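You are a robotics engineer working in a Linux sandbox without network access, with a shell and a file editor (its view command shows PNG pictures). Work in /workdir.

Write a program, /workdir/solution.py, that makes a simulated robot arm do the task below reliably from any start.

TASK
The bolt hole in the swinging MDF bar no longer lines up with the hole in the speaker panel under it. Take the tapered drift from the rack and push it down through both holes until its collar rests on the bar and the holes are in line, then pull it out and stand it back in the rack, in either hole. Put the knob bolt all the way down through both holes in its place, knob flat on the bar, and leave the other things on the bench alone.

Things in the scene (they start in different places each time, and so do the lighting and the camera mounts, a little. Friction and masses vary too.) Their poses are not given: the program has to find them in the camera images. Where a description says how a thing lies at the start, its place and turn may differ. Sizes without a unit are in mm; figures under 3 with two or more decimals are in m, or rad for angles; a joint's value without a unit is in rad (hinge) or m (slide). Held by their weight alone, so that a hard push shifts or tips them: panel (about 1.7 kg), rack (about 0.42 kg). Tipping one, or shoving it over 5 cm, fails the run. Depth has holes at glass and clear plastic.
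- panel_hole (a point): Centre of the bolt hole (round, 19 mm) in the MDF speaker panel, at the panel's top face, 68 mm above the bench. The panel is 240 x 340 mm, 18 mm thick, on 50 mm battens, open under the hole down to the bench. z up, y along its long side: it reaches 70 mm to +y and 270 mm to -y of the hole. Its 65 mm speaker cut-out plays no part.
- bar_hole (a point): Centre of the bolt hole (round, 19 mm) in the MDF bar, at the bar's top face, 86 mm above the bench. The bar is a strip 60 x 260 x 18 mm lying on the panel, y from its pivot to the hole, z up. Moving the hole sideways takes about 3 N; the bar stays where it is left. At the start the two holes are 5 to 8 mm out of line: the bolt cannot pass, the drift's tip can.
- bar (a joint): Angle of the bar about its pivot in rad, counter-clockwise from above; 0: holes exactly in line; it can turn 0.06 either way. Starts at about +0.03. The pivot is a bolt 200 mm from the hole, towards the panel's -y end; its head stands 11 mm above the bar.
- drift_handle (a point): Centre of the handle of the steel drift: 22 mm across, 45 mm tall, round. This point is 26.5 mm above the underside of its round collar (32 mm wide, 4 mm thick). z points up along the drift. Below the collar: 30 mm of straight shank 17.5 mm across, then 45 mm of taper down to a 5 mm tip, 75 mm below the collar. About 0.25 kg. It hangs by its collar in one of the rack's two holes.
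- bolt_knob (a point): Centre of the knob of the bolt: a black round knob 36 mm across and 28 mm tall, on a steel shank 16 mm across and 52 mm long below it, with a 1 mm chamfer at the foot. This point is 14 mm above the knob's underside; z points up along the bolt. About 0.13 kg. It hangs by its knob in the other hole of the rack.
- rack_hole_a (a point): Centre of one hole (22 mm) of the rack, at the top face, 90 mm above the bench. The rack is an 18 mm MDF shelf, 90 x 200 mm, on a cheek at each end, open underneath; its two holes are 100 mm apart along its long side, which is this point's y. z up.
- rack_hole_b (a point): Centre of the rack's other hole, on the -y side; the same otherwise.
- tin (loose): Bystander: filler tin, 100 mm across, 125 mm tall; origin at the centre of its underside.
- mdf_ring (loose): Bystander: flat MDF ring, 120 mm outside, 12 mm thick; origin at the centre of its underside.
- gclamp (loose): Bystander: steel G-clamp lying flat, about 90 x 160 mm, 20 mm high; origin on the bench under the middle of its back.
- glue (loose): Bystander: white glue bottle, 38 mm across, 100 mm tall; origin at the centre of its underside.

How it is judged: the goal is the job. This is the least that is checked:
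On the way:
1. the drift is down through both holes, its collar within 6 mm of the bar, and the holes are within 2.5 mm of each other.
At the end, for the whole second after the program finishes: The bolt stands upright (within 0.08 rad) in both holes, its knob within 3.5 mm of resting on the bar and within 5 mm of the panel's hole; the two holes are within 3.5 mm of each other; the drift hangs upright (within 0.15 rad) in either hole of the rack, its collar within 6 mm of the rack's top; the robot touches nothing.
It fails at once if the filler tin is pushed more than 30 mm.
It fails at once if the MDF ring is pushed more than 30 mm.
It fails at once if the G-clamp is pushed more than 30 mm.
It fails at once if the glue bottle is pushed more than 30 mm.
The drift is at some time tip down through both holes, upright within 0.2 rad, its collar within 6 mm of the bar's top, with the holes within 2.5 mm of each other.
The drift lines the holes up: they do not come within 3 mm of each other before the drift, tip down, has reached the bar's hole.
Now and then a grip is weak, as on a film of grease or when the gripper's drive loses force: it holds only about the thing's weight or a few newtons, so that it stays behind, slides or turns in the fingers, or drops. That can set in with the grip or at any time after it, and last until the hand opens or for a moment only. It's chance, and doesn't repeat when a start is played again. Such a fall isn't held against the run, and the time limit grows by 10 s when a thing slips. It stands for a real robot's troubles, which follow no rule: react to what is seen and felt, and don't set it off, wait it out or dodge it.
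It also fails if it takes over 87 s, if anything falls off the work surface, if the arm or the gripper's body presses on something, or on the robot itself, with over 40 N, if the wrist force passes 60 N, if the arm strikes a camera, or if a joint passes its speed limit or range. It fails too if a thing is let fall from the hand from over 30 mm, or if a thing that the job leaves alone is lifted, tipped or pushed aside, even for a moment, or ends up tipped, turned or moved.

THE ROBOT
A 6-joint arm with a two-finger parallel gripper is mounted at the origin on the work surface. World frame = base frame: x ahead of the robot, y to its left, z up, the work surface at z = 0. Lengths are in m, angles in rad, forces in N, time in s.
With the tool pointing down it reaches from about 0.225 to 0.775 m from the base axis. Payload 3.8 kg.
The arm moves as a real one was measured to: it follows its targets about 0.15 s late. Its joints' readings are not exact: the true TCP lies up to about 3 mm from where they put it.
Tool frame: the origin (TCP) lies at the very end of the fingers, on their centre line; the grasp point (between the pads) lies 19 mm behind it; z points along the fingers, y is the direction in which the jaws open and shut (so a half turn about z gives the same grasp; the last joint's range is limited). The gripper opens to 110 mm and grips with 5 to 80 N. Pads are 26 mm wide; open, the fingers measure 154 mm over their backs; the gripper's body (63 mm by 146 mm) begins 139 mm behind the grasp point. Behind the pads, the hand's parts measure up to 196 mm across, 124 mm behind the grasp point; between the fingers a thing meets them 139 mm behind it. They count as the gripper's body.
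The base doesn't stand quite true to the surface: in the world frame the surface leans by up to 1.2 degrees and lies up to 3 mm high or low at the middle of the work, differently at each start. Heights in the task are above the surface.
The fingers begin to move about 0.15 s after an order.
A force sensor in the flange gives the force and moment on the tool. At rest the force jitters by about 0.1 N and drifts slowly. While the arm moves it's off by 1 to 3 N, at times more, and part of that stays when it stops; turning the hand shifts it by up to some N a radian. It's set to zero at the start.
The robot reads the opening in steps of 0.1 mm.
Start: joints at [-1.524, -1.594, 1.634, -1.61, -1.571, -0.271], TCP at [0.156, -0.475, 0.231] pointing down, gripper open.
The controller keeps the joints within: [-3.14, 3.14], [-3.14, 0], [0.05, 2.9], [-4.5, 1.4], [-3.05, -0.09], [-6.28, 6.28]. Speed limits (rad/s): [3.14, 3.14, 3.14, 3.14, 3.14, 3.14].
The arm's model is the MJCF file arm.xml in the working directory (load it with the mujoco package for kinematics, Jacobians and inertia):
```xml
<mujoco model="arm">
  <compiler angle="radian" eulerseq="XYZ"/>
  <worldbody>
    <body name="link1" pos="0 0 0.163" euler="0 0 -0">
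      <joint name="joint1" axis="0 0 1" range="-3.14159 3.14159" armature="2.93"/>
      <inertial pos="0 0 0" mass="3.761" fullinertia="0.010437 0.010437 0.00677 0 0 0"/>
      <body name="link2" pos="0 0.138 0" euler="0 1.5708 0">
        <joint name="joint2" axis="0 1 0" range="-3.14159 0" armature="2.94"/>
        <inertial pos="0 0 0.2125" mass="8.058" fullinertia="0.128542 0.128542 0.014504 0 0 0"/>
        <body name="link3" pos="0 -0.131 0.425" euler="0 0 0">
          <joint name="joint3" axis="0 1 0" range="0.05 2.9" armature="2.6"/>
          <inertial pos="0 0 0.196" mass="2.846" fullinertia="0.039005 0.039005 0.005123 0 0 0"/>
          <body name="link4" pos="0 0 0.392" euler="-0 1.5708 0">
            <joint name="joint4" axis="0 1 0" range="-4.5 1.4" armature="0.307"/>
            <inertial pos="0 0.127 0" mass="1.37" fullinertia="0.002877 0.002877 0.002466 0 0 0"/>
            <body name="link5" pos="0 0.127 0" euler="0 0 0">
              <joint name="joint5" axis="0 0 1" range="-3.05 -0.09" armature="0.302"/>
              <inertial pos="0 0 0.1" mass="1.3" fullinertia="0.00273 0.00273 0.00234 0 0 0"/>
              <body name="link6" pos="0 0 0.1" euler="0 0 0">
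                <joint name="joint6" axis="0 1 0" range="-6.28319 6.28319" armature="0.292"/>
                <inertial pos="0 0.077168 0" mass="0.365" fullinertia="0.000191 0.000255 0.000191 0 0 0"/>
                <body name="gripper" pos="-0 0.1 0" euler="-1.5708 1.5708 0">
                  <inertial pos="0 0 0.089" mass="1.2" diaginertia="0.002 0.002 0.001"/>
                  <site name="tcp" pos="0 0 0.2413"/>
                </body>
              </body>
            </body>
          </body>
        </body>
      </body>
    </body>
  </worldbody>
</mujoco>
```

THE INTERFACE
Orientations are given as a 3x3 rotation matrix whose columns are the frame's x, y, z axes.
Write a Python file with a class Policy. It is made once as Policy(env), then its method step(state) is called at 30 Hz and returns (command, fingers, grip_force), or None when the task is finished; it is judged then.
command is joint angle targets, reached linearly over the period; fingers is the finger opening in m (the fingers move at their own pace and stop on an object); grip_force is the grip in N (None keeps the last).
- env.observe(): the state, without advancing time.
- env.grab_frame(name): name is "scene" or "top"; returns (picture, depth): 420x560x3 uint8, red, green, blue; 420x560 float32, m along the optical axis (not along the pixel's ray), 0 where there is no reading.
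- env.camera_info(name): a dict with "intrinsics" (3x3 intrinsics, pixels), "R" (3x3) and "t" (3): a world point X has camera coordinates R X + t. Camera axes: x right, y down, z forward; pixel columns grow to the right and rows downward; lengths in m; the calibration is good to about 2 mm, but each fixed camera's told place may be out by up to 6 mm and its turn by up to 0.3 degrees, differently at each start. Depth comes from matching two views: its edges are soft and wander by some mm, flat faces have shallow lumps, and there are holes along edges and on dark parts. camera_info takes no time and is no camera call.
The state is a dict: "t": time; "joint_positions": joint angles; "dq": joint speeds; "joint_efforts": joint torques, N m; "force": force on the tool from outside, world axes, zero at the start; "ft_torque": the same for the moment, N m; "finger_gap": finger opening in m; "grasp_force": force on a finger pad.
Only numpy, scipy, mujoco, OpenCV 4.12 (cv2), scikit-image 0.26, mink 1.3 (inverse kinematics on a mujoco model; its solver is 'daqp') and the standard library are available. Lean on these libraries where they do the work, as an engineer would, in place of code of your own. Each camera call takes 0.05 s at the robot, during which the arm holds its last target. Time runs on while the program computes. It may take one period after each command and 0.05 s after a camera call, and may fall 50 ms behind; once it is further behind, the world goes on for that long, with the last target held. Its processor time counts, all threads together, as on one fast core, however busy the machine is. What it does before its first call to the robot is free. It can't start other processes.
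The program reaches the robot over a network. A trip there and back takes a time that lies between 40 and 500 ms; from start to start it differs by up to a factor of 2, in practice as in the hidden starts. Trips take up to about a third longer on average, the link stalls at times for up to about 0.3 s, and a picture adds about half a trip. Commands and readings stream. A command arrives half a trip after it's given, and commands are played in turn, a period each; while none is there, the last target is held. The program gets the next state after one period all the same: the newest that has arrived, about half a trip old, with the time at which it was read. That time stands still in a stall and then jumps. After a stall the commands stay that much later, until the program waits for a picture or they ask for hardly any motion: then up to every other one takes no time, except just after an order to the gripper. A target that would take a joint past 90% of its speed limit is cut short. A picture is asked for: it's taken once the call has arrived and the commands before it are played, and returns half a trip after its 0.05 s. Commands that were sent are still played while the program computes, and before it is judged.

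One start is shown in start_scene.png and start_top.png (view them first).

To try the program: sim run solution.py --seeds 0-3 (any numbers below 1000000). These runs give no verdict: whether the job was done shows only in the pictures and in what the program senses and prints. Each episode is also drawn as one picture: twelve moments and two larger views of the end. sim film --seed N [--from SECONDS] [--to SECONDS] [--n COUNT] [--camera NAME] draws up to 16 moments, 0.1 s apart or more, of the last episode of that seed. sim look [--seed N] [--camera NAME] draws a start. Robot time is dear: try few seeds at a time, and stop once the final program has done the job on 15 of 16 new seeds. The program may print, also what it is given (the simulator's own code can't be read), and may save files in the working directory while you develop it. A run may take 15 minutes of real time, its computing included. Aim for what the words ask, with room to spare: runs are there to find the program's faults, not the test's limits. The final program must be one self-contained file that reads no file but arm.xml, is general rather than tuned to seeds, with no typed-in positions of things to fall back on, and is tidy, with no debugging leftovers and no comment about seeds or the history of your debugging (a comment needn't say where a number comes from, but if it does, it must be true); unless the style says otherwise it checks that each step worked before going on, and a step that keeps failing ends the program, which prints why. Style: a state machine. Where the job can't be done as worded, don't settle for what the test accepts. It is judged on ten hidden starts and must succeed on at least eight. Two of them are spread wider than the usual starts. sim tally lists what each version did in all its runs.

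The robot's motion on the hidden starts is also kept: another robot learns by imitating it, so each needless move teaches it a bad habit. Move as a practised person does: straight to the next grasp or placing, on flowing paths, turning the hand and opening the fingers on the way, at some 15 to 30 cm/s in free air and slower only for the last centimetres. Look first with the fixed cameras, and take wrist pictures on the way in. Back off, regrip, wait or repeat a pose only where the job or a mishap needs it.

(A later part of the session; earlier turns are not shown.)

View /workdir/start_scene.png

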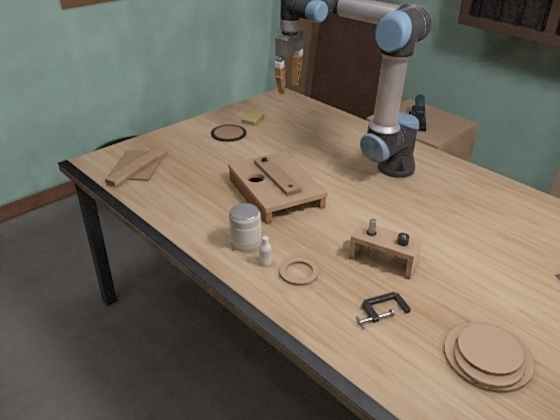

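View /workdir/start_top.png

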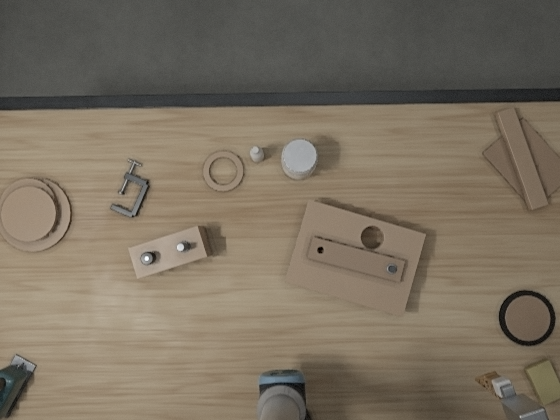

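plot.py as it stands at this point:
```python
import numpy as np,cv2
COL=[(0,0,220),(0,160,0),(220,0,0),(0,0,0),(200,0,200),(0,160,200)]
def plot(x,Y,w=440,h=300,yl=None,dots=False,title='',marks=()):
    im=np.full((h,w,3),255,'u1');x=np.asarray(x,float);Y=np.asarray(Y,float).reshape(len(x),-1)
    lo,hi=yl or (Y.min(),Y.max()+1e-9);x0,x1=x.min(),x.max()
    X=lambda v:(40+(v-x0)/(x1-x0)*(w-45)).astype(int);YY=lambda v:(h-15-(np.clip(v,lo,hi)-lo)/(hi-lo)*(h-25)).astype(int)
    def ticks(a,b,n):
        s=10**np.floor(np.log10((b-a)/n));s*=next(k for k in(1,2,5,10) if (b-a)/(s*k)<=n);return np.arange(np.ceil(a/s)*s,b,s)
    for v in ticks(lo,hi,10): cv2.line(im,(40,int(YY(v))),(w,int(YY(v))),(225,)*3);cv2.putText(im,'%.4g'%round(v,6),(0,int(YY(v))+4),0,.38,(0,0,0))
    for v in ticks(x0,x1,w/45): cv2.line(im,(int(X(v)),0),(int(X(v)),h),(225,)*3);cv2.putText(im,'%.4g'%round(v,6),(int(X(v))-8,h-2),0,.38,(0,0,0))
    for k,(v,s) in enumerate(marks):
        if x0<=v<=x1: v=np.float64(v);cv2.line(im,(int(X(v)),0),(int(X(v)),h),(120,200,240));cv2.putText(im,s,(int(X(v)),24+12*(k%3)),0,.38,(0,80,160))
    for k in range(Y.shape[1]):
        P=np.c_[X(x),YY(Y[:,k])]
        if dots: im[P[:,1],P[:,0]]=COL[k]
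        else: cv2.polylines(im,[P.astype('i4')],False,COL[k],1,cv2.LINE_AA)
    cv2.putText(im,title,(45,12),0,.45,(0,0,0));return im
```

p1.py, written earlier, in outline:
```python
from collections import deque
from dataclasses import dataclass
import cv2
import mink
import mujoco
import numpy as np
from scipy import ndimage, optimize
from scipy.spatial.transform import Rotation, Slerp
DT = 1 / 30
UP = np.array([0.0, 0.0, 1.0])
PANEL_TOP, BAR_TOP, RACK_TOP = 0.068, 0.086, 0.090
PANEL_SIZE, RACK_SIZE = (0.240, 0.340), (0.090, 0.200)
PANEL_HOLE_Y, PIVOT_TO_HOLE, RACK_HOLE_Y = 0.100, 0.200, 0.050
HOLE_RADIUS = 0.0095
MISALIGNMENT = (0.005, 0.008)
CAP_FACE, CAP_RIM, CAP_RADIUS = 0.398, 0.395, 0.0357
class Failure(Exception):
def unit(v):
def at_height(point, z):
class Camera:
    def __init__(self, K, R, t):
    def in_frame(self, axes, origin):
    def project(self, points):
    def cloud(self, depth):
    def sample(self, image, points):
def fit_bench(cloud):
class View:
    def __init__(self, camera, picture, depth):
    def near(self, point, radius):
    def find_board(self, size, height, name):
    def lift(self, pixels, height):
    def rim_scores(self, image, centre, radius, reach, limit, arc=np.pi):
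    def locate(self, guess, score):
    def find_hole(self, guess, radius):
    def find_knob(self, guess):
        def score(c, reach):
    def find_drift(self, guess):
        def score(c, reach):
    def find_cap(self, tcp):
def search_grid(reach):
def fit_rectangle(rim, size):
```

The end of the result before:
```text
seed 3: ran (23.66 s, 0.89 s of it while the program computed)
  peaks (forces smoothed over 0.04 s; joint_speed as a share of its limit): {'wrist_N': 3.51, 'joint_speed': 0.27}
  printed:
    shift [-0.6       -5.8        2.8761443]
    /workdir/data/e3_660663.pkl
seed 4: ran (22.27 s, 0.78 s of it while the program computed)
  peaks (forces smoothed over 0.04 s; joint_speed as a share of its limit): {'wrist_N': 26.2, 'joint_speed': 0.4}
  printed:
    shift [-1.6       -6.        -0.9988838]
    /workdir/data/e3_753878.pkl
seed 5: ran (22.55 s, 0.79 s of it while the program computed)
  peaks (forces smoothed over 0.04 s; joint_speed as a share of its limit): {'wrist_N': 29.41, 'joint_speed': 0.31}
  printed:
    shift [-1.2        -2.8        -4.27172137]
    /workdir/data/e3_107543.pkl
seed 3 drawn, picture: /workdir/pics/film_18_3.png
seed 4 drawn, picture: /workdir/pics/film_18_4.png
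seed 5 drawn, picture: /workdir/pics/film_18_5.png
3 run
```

```bash
cd /workdir; cat > v7.py <<'E'
import pickle,sys,numpy as np,cv2
from plot import plot
from p1 import *
rows=[];r2=[]
for f in sys.argv[1:]:
    d=pickle.load(open(f,'rb'));L=d['log'];t=np.array([l[0]['t'] for l in L]);m=t>4;t=t[m];L=[l for l,k in zip(L,m) if k]
    rows+=[plot(t,[l[3] for l in L],w=1900,h=240,marks=d['marks'],title=f),plot(t,[[l[2][2]*100,l[0]['finger_gap']*1000,l[0]['grasp_force']] for l in L],w=1900,h=220,yl=(0,40))]
    I=d['info']['top'];cam=Camera(I['intrinsics'],I['R'],I['t']).in_frame(d['meta']['ax'],d['meta']['o0'])
    im,dep=d['pics'][-1]['top'];W=cam.cloud(dep);sl=np.s_[170:320,130:340]
    z=cv2.applyColorMap(np.clip(np.nan_to_num(W[...,2]+.005)/.05*255,0,255).astype('u1'),cv2.COLORMAP_TURBO); z[dep==0]=0
    r2.append(np.hstack([cv2.resize(a[sl],None,fx=4,fy=4,interpolation=cv2.INTER_CUBIC) for a in(im[...,::-1],z)]))
cv2.imwrite('pics/a.png',np.vstack(rows));cv2.imwrite('pics/b.png',np.vstack(r2))
E
python v7.py data/e3_660663.pkl data/e3_753878.pkl data/e3_107543.pkl
```

View /workdir/pics/a.png

View /workdir/pics/b.png

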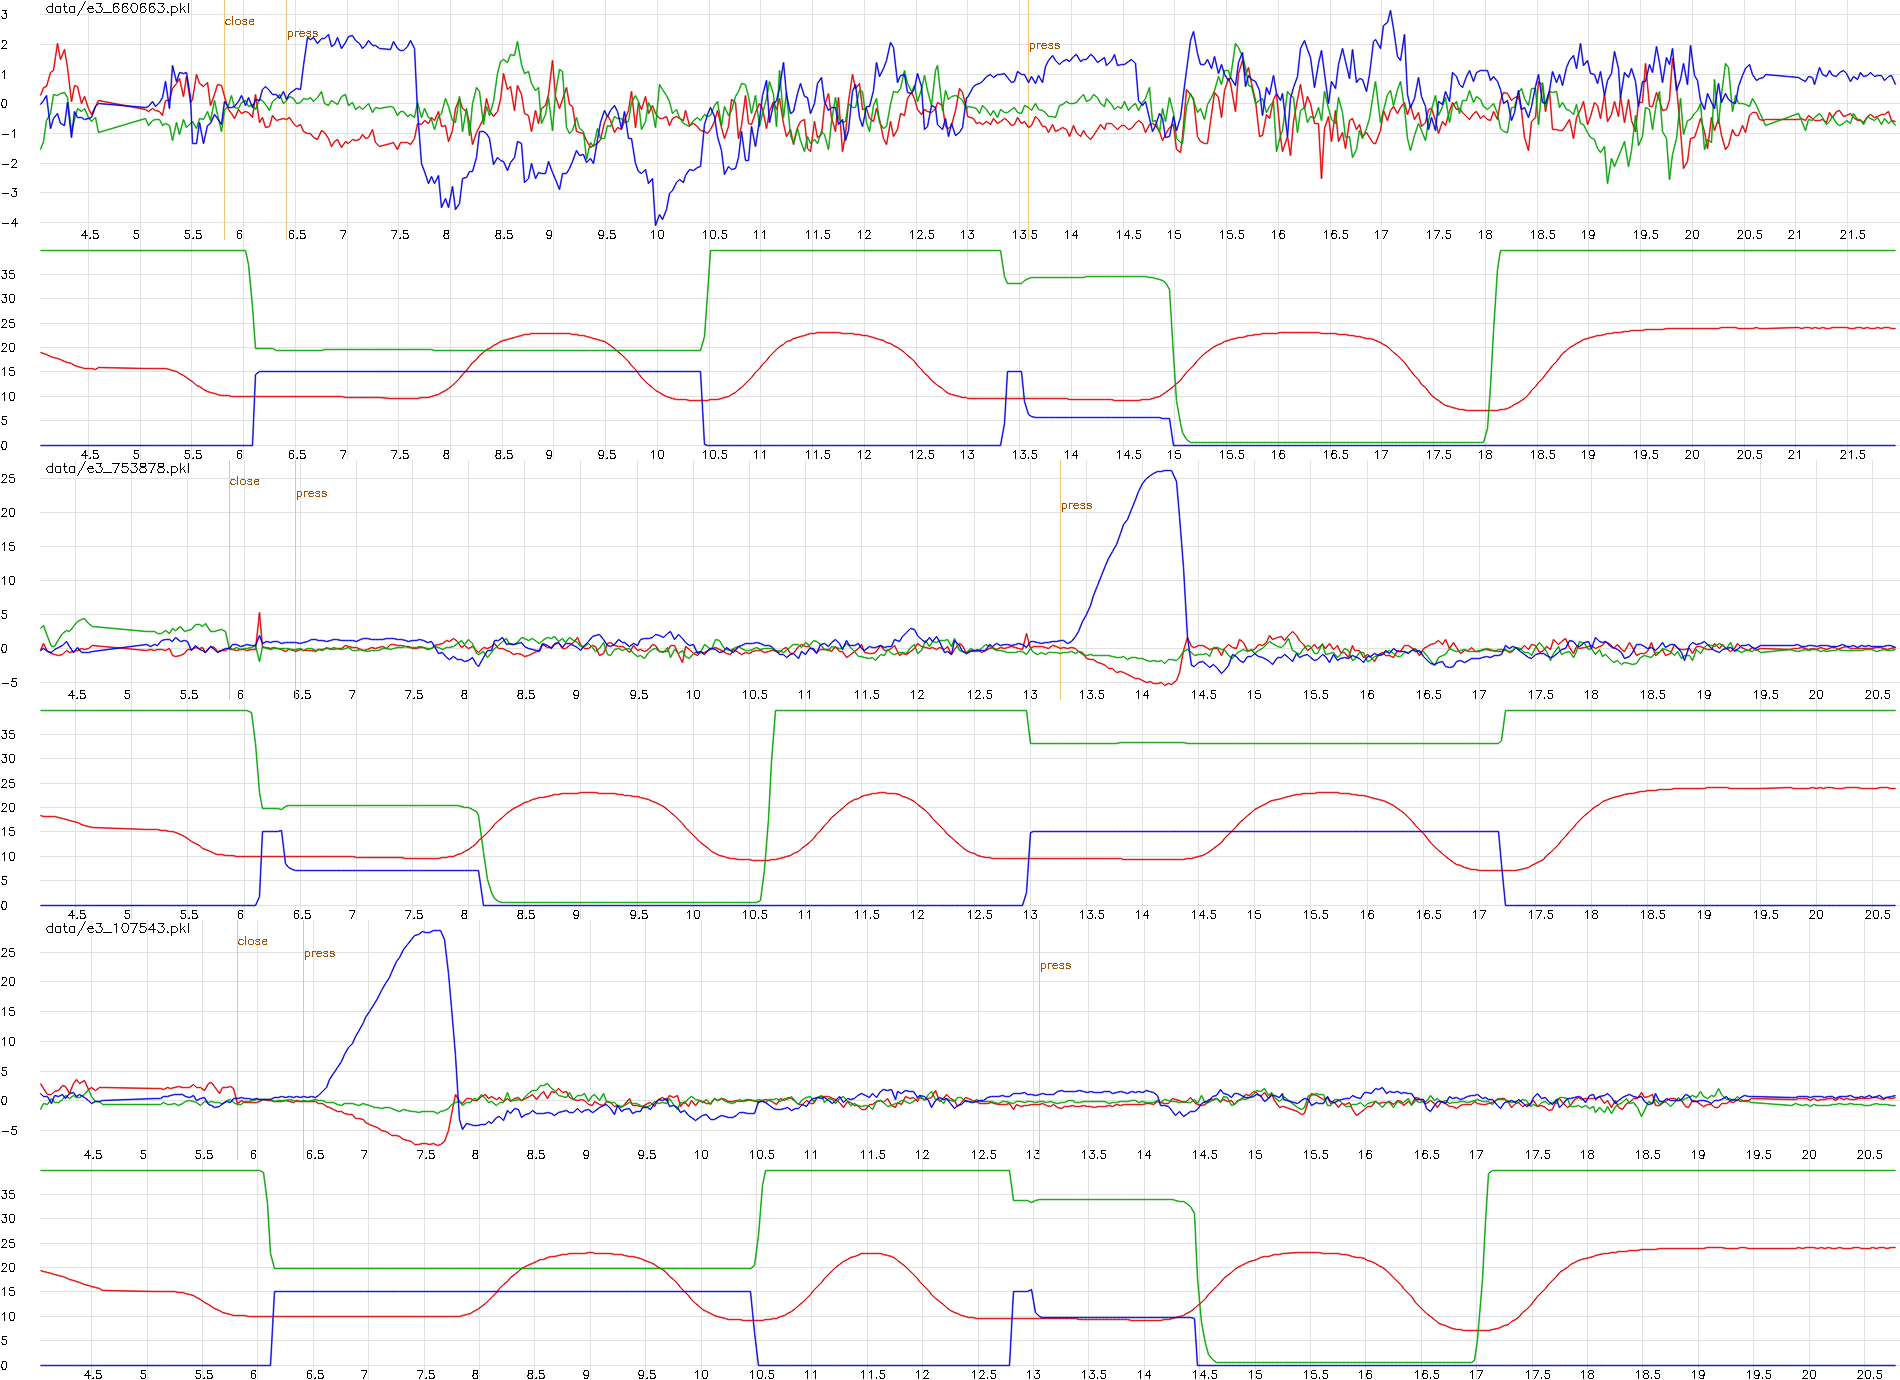

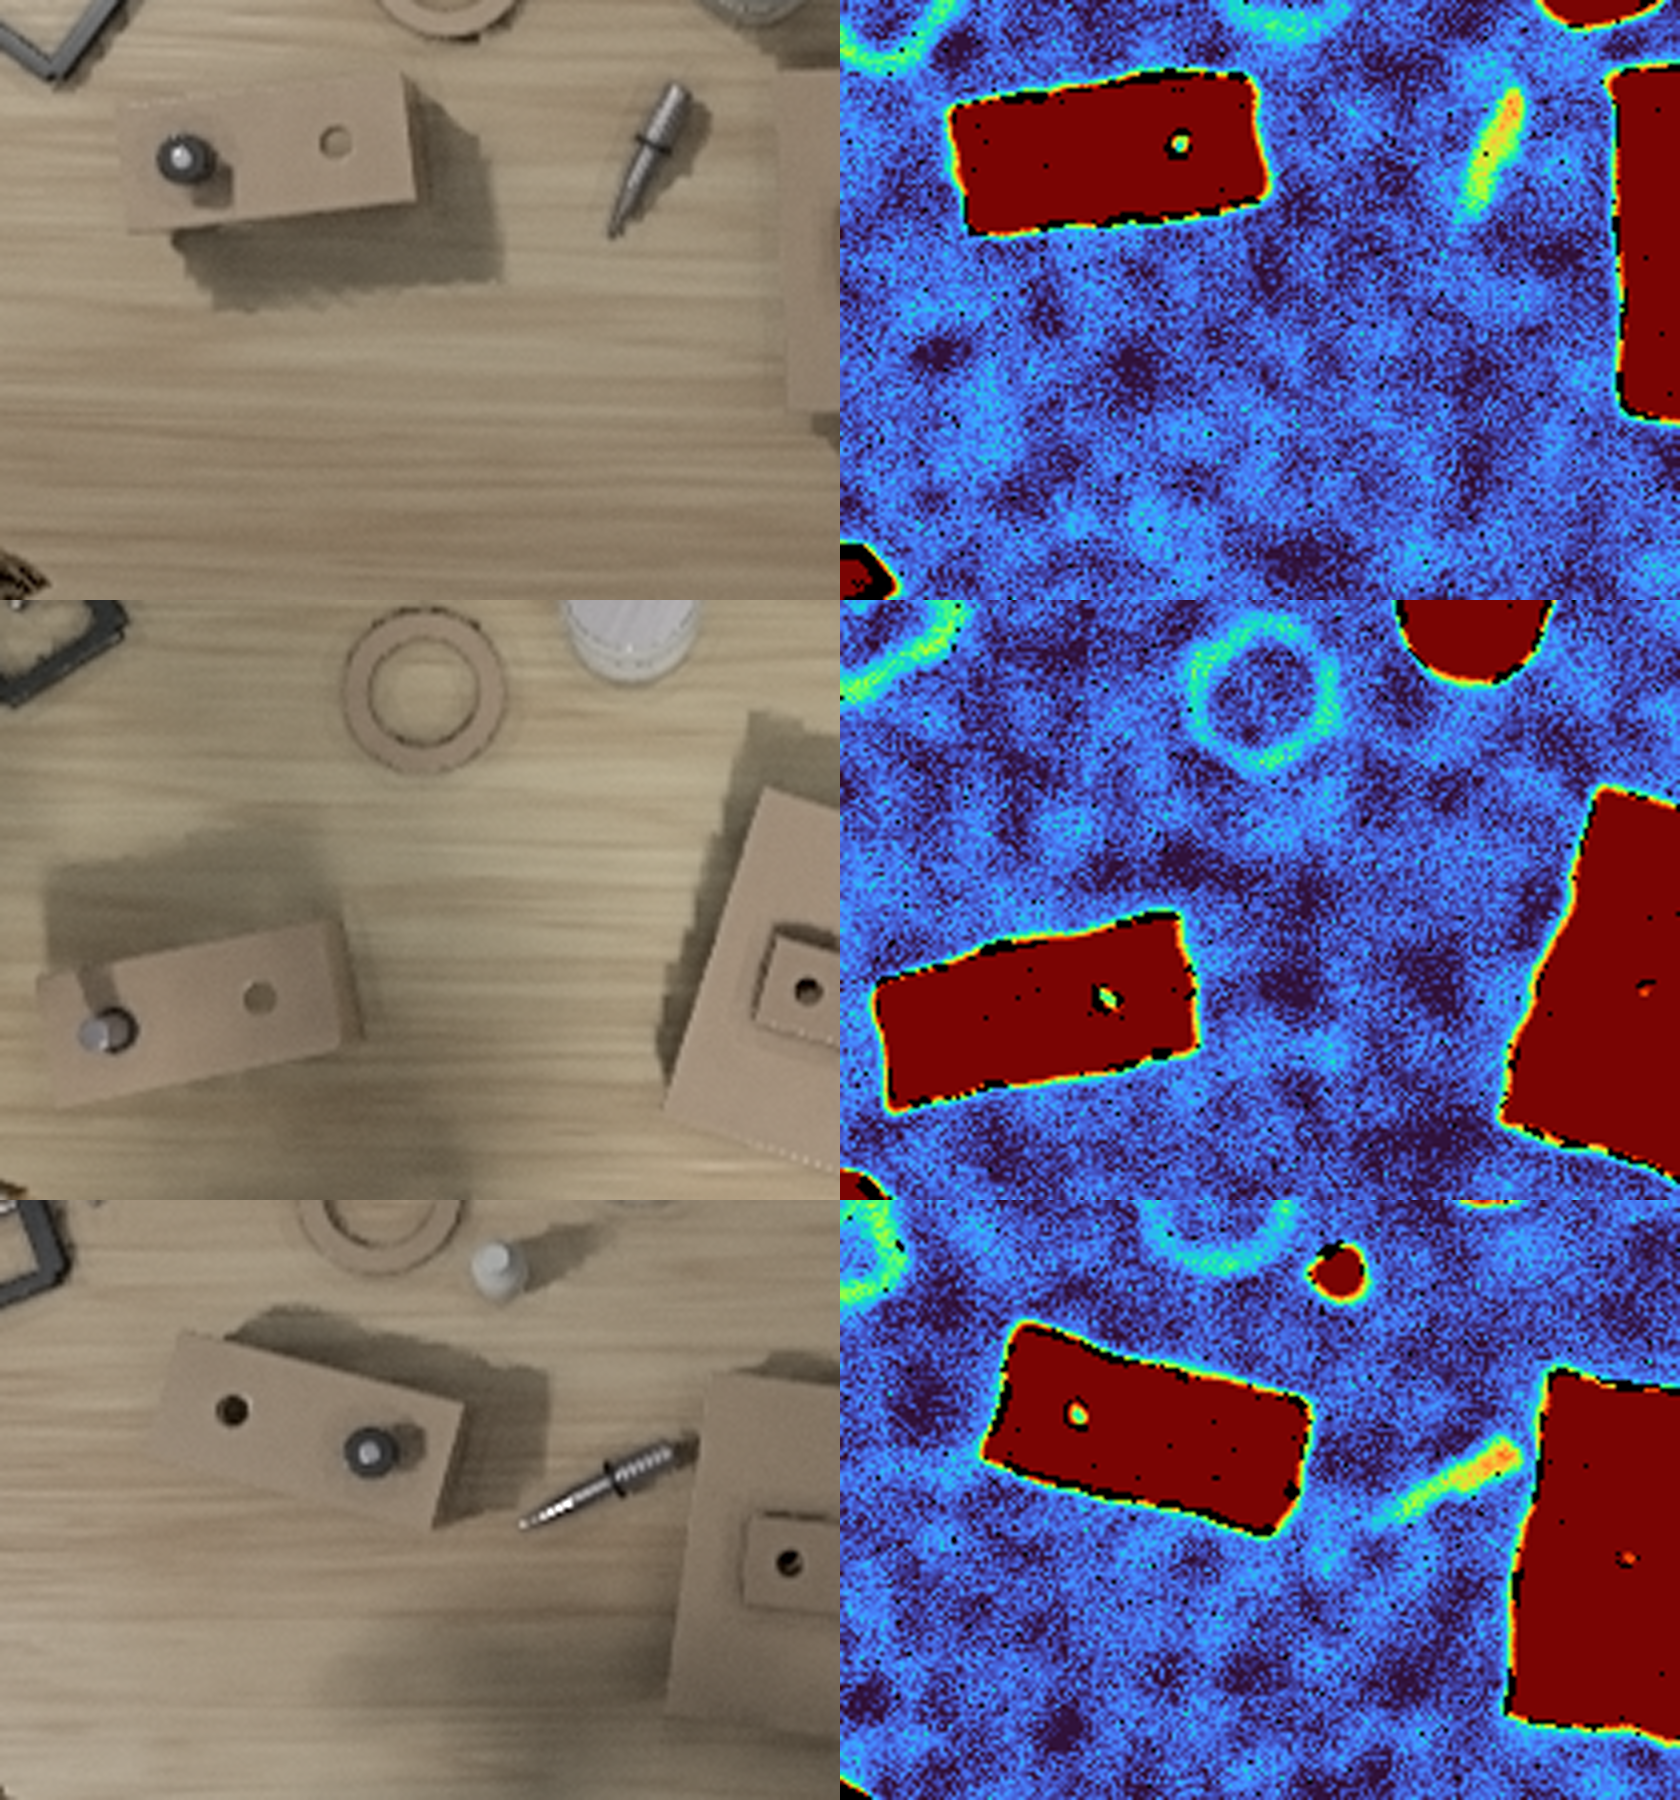

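View /workdir/pics/film_18_4.png

```bash
cd /workdir; python - <<'E'
import pickle,numpy as np,cv2
o=[]
for f in ('660663','753878','107543'):
    d=pickle.load(open(f'data/e3_{f}.pkl','rb'));o.append(np.hstack([d['pics'][k]['top'][0][...,::-1] for k in(0,-2,-1)]))
    L=d['log'];prev=None
    for l in L:
        k=(round(l[0]['finger_gap']*1e3,1),round(l[0]['grasp_force']))
        if k!=prev and k[0]<37 and k[0]>1: print(round(l[0]['t'],2),k,round(l[2][2]*1e3),end=' | ')
        prev=k
    print('\n')
cv2.imwrite('pics/a.png',np.vstack(o))
E
```

View /workdir/pics/a.png

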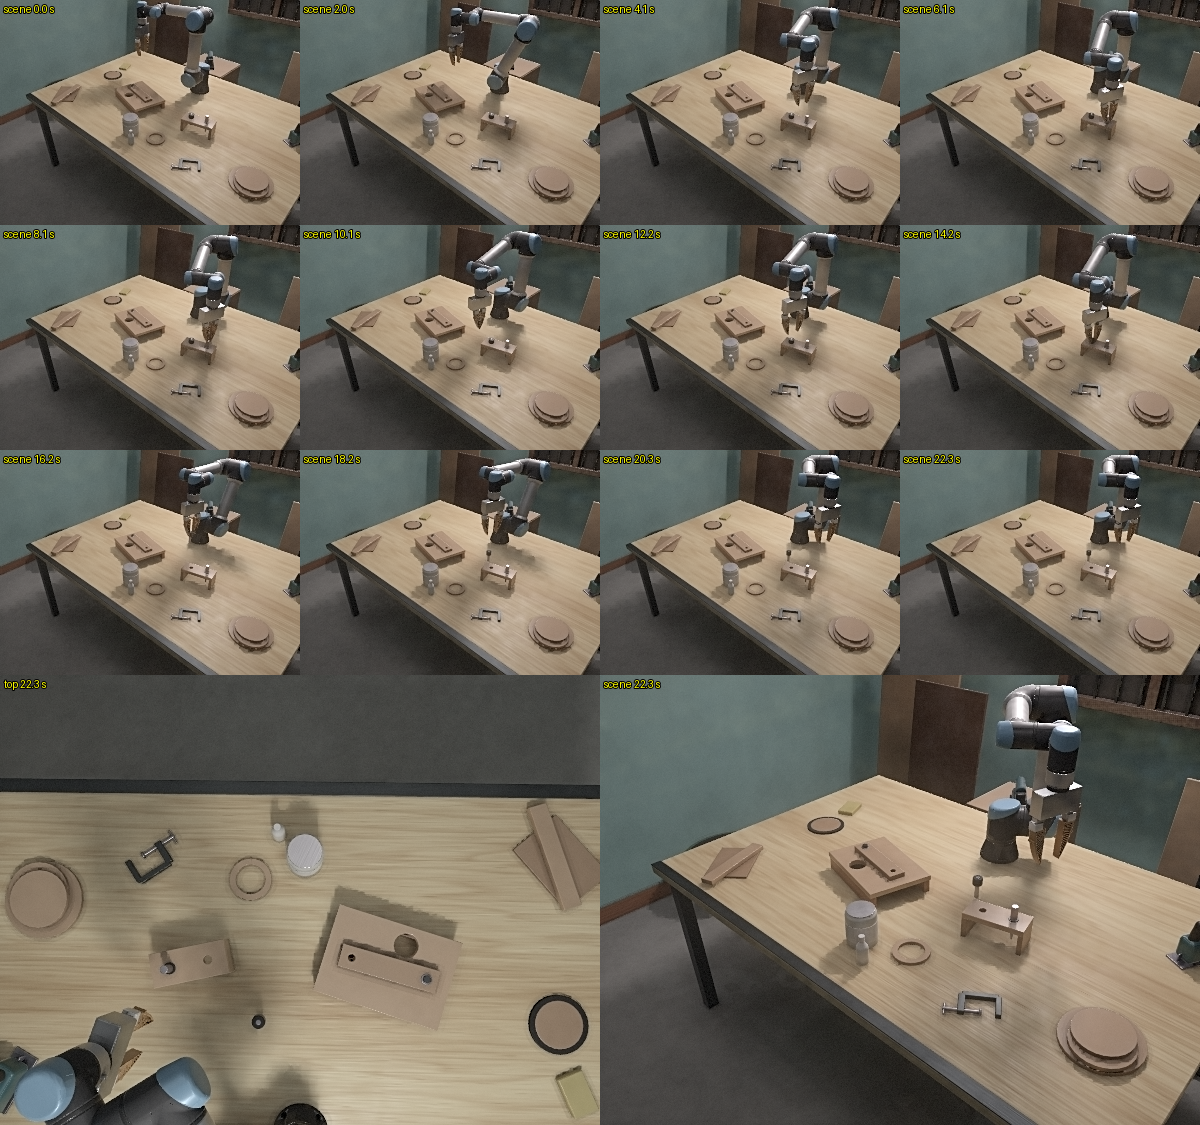

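```text
6.08 (28.4, 0) 100 | 6.12 (19.7, 15) 100 | 6.32 (19.5, 15) 100 | 6.78 (19.6, 15) 99 | 7.85 (19.5, 15) 101 | 7.88 (19.3, 15) 104 | 10.45 (22.3, 0) 92 | 10.48 (30.9, 0) 92 | 13.35 (34.5, 4) 95 | 13.38 (33.1, 15) 95 | 13.55 (33.7, 9) 95 | 13.58 (34.2, 6) 95 | 13.62 (34.3, 6) 95 | 14.15 (34.5, 6) 93 | 14.75 (34.3, 6) 94 | 14.82 (34.2, 6) 98 | 14.85 (34.0, 6) 100 | 14.88 (33.7, 6) 104 | 14.91 (33.4, 6) 107 | 14.95 (32.0, 5) 113 | 14.98 (18.4, 0) 119 | 15.02 (9.1, 0) 126 | 15.05 (4.5, 0) 133 | 15.07 (2.6, 0) 139 | 15.12 (1.1, 0) 149 | 18.02 (3.5, 0) 70 | 18.05 (12.0, 0) 70 | 18.08 (23.3, 0) 70 | 18.12 (36.0, 0) 71 | 

6.1 (33.1, 0) 100 | 6.13 (23.1, 2) 100 | 6.17 (19.8, 15) 100 | 6.33 (19.6, 15) 100 | 6.37 (20.2, 8) 100 | 6.39 (20.3, 8) 100 | 6.43 (20.5, 7) 100 | 7.9 (20.3, 7) 103 | 7.93 (20.2, 7) 106 | 7.97 (20.1, 7) 110 | 8.0 (20.0, 7) 115 | 8.03 (19.6, 7) 120 | 8.07 (19.1, 7) 126 | 8.09 (18.4, 7) 131 | 8.13 (10.8, 0) 141 | 8.17 (5.3, 0) 149 | 8.2 (2.6, 0) 157 | 8.23 (1.4, 0) 165 | 10.63 (7.3, 0) 92 | 10.67 (17.5, 0) 92 | 10.7 (29.5, 0) 93 | 13.0 (33.1, 15) 95 | 13.8 (33.2, 15) 94 | 14.4 (33.1, 15) 95 | 17.2 (33.7, 8) 70 | 

6.08 (33.1, 0) 100 | 6.12 (22.9, 0) 100 | 6.15 (19.8, 15) 100 | 10.48 (20.3, 7) 92 | 10.52 (26.7, 0) 92 | 10.55 (36.8, 0) 92 | 12.82 (33.7, 15) 95 | 12.98 (33.4, 16) 95 | 13.02 (33.7, 11) 95 | 13.05 (33.9, 10) 95 | 13.68 (34.0, 10) 93 | 14.22 (33.9, 10) 94 | 14.28 (33.7, 10) 96 | 14.32 (33.6, 10) 99 | 14.35 (33.5, 10) 102 | 14.38 (33.1, 10) 106 | 14.42 (32.6, 10) 110 | 14.45 (31.0, 9) 116 | 14.48 (17.7, 0) 122 | 14.52 (8.8, 0) 129 | 14.55 (4.3, 0) 136 | 14.58 (2.1, 0) 144 | 14.62 (1.1, 0) 153 | 17.01 (5.2, 0) 70 | 17.05 (17.5, 0) 70 | 17.08 (29.5, 0) 71 |
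```

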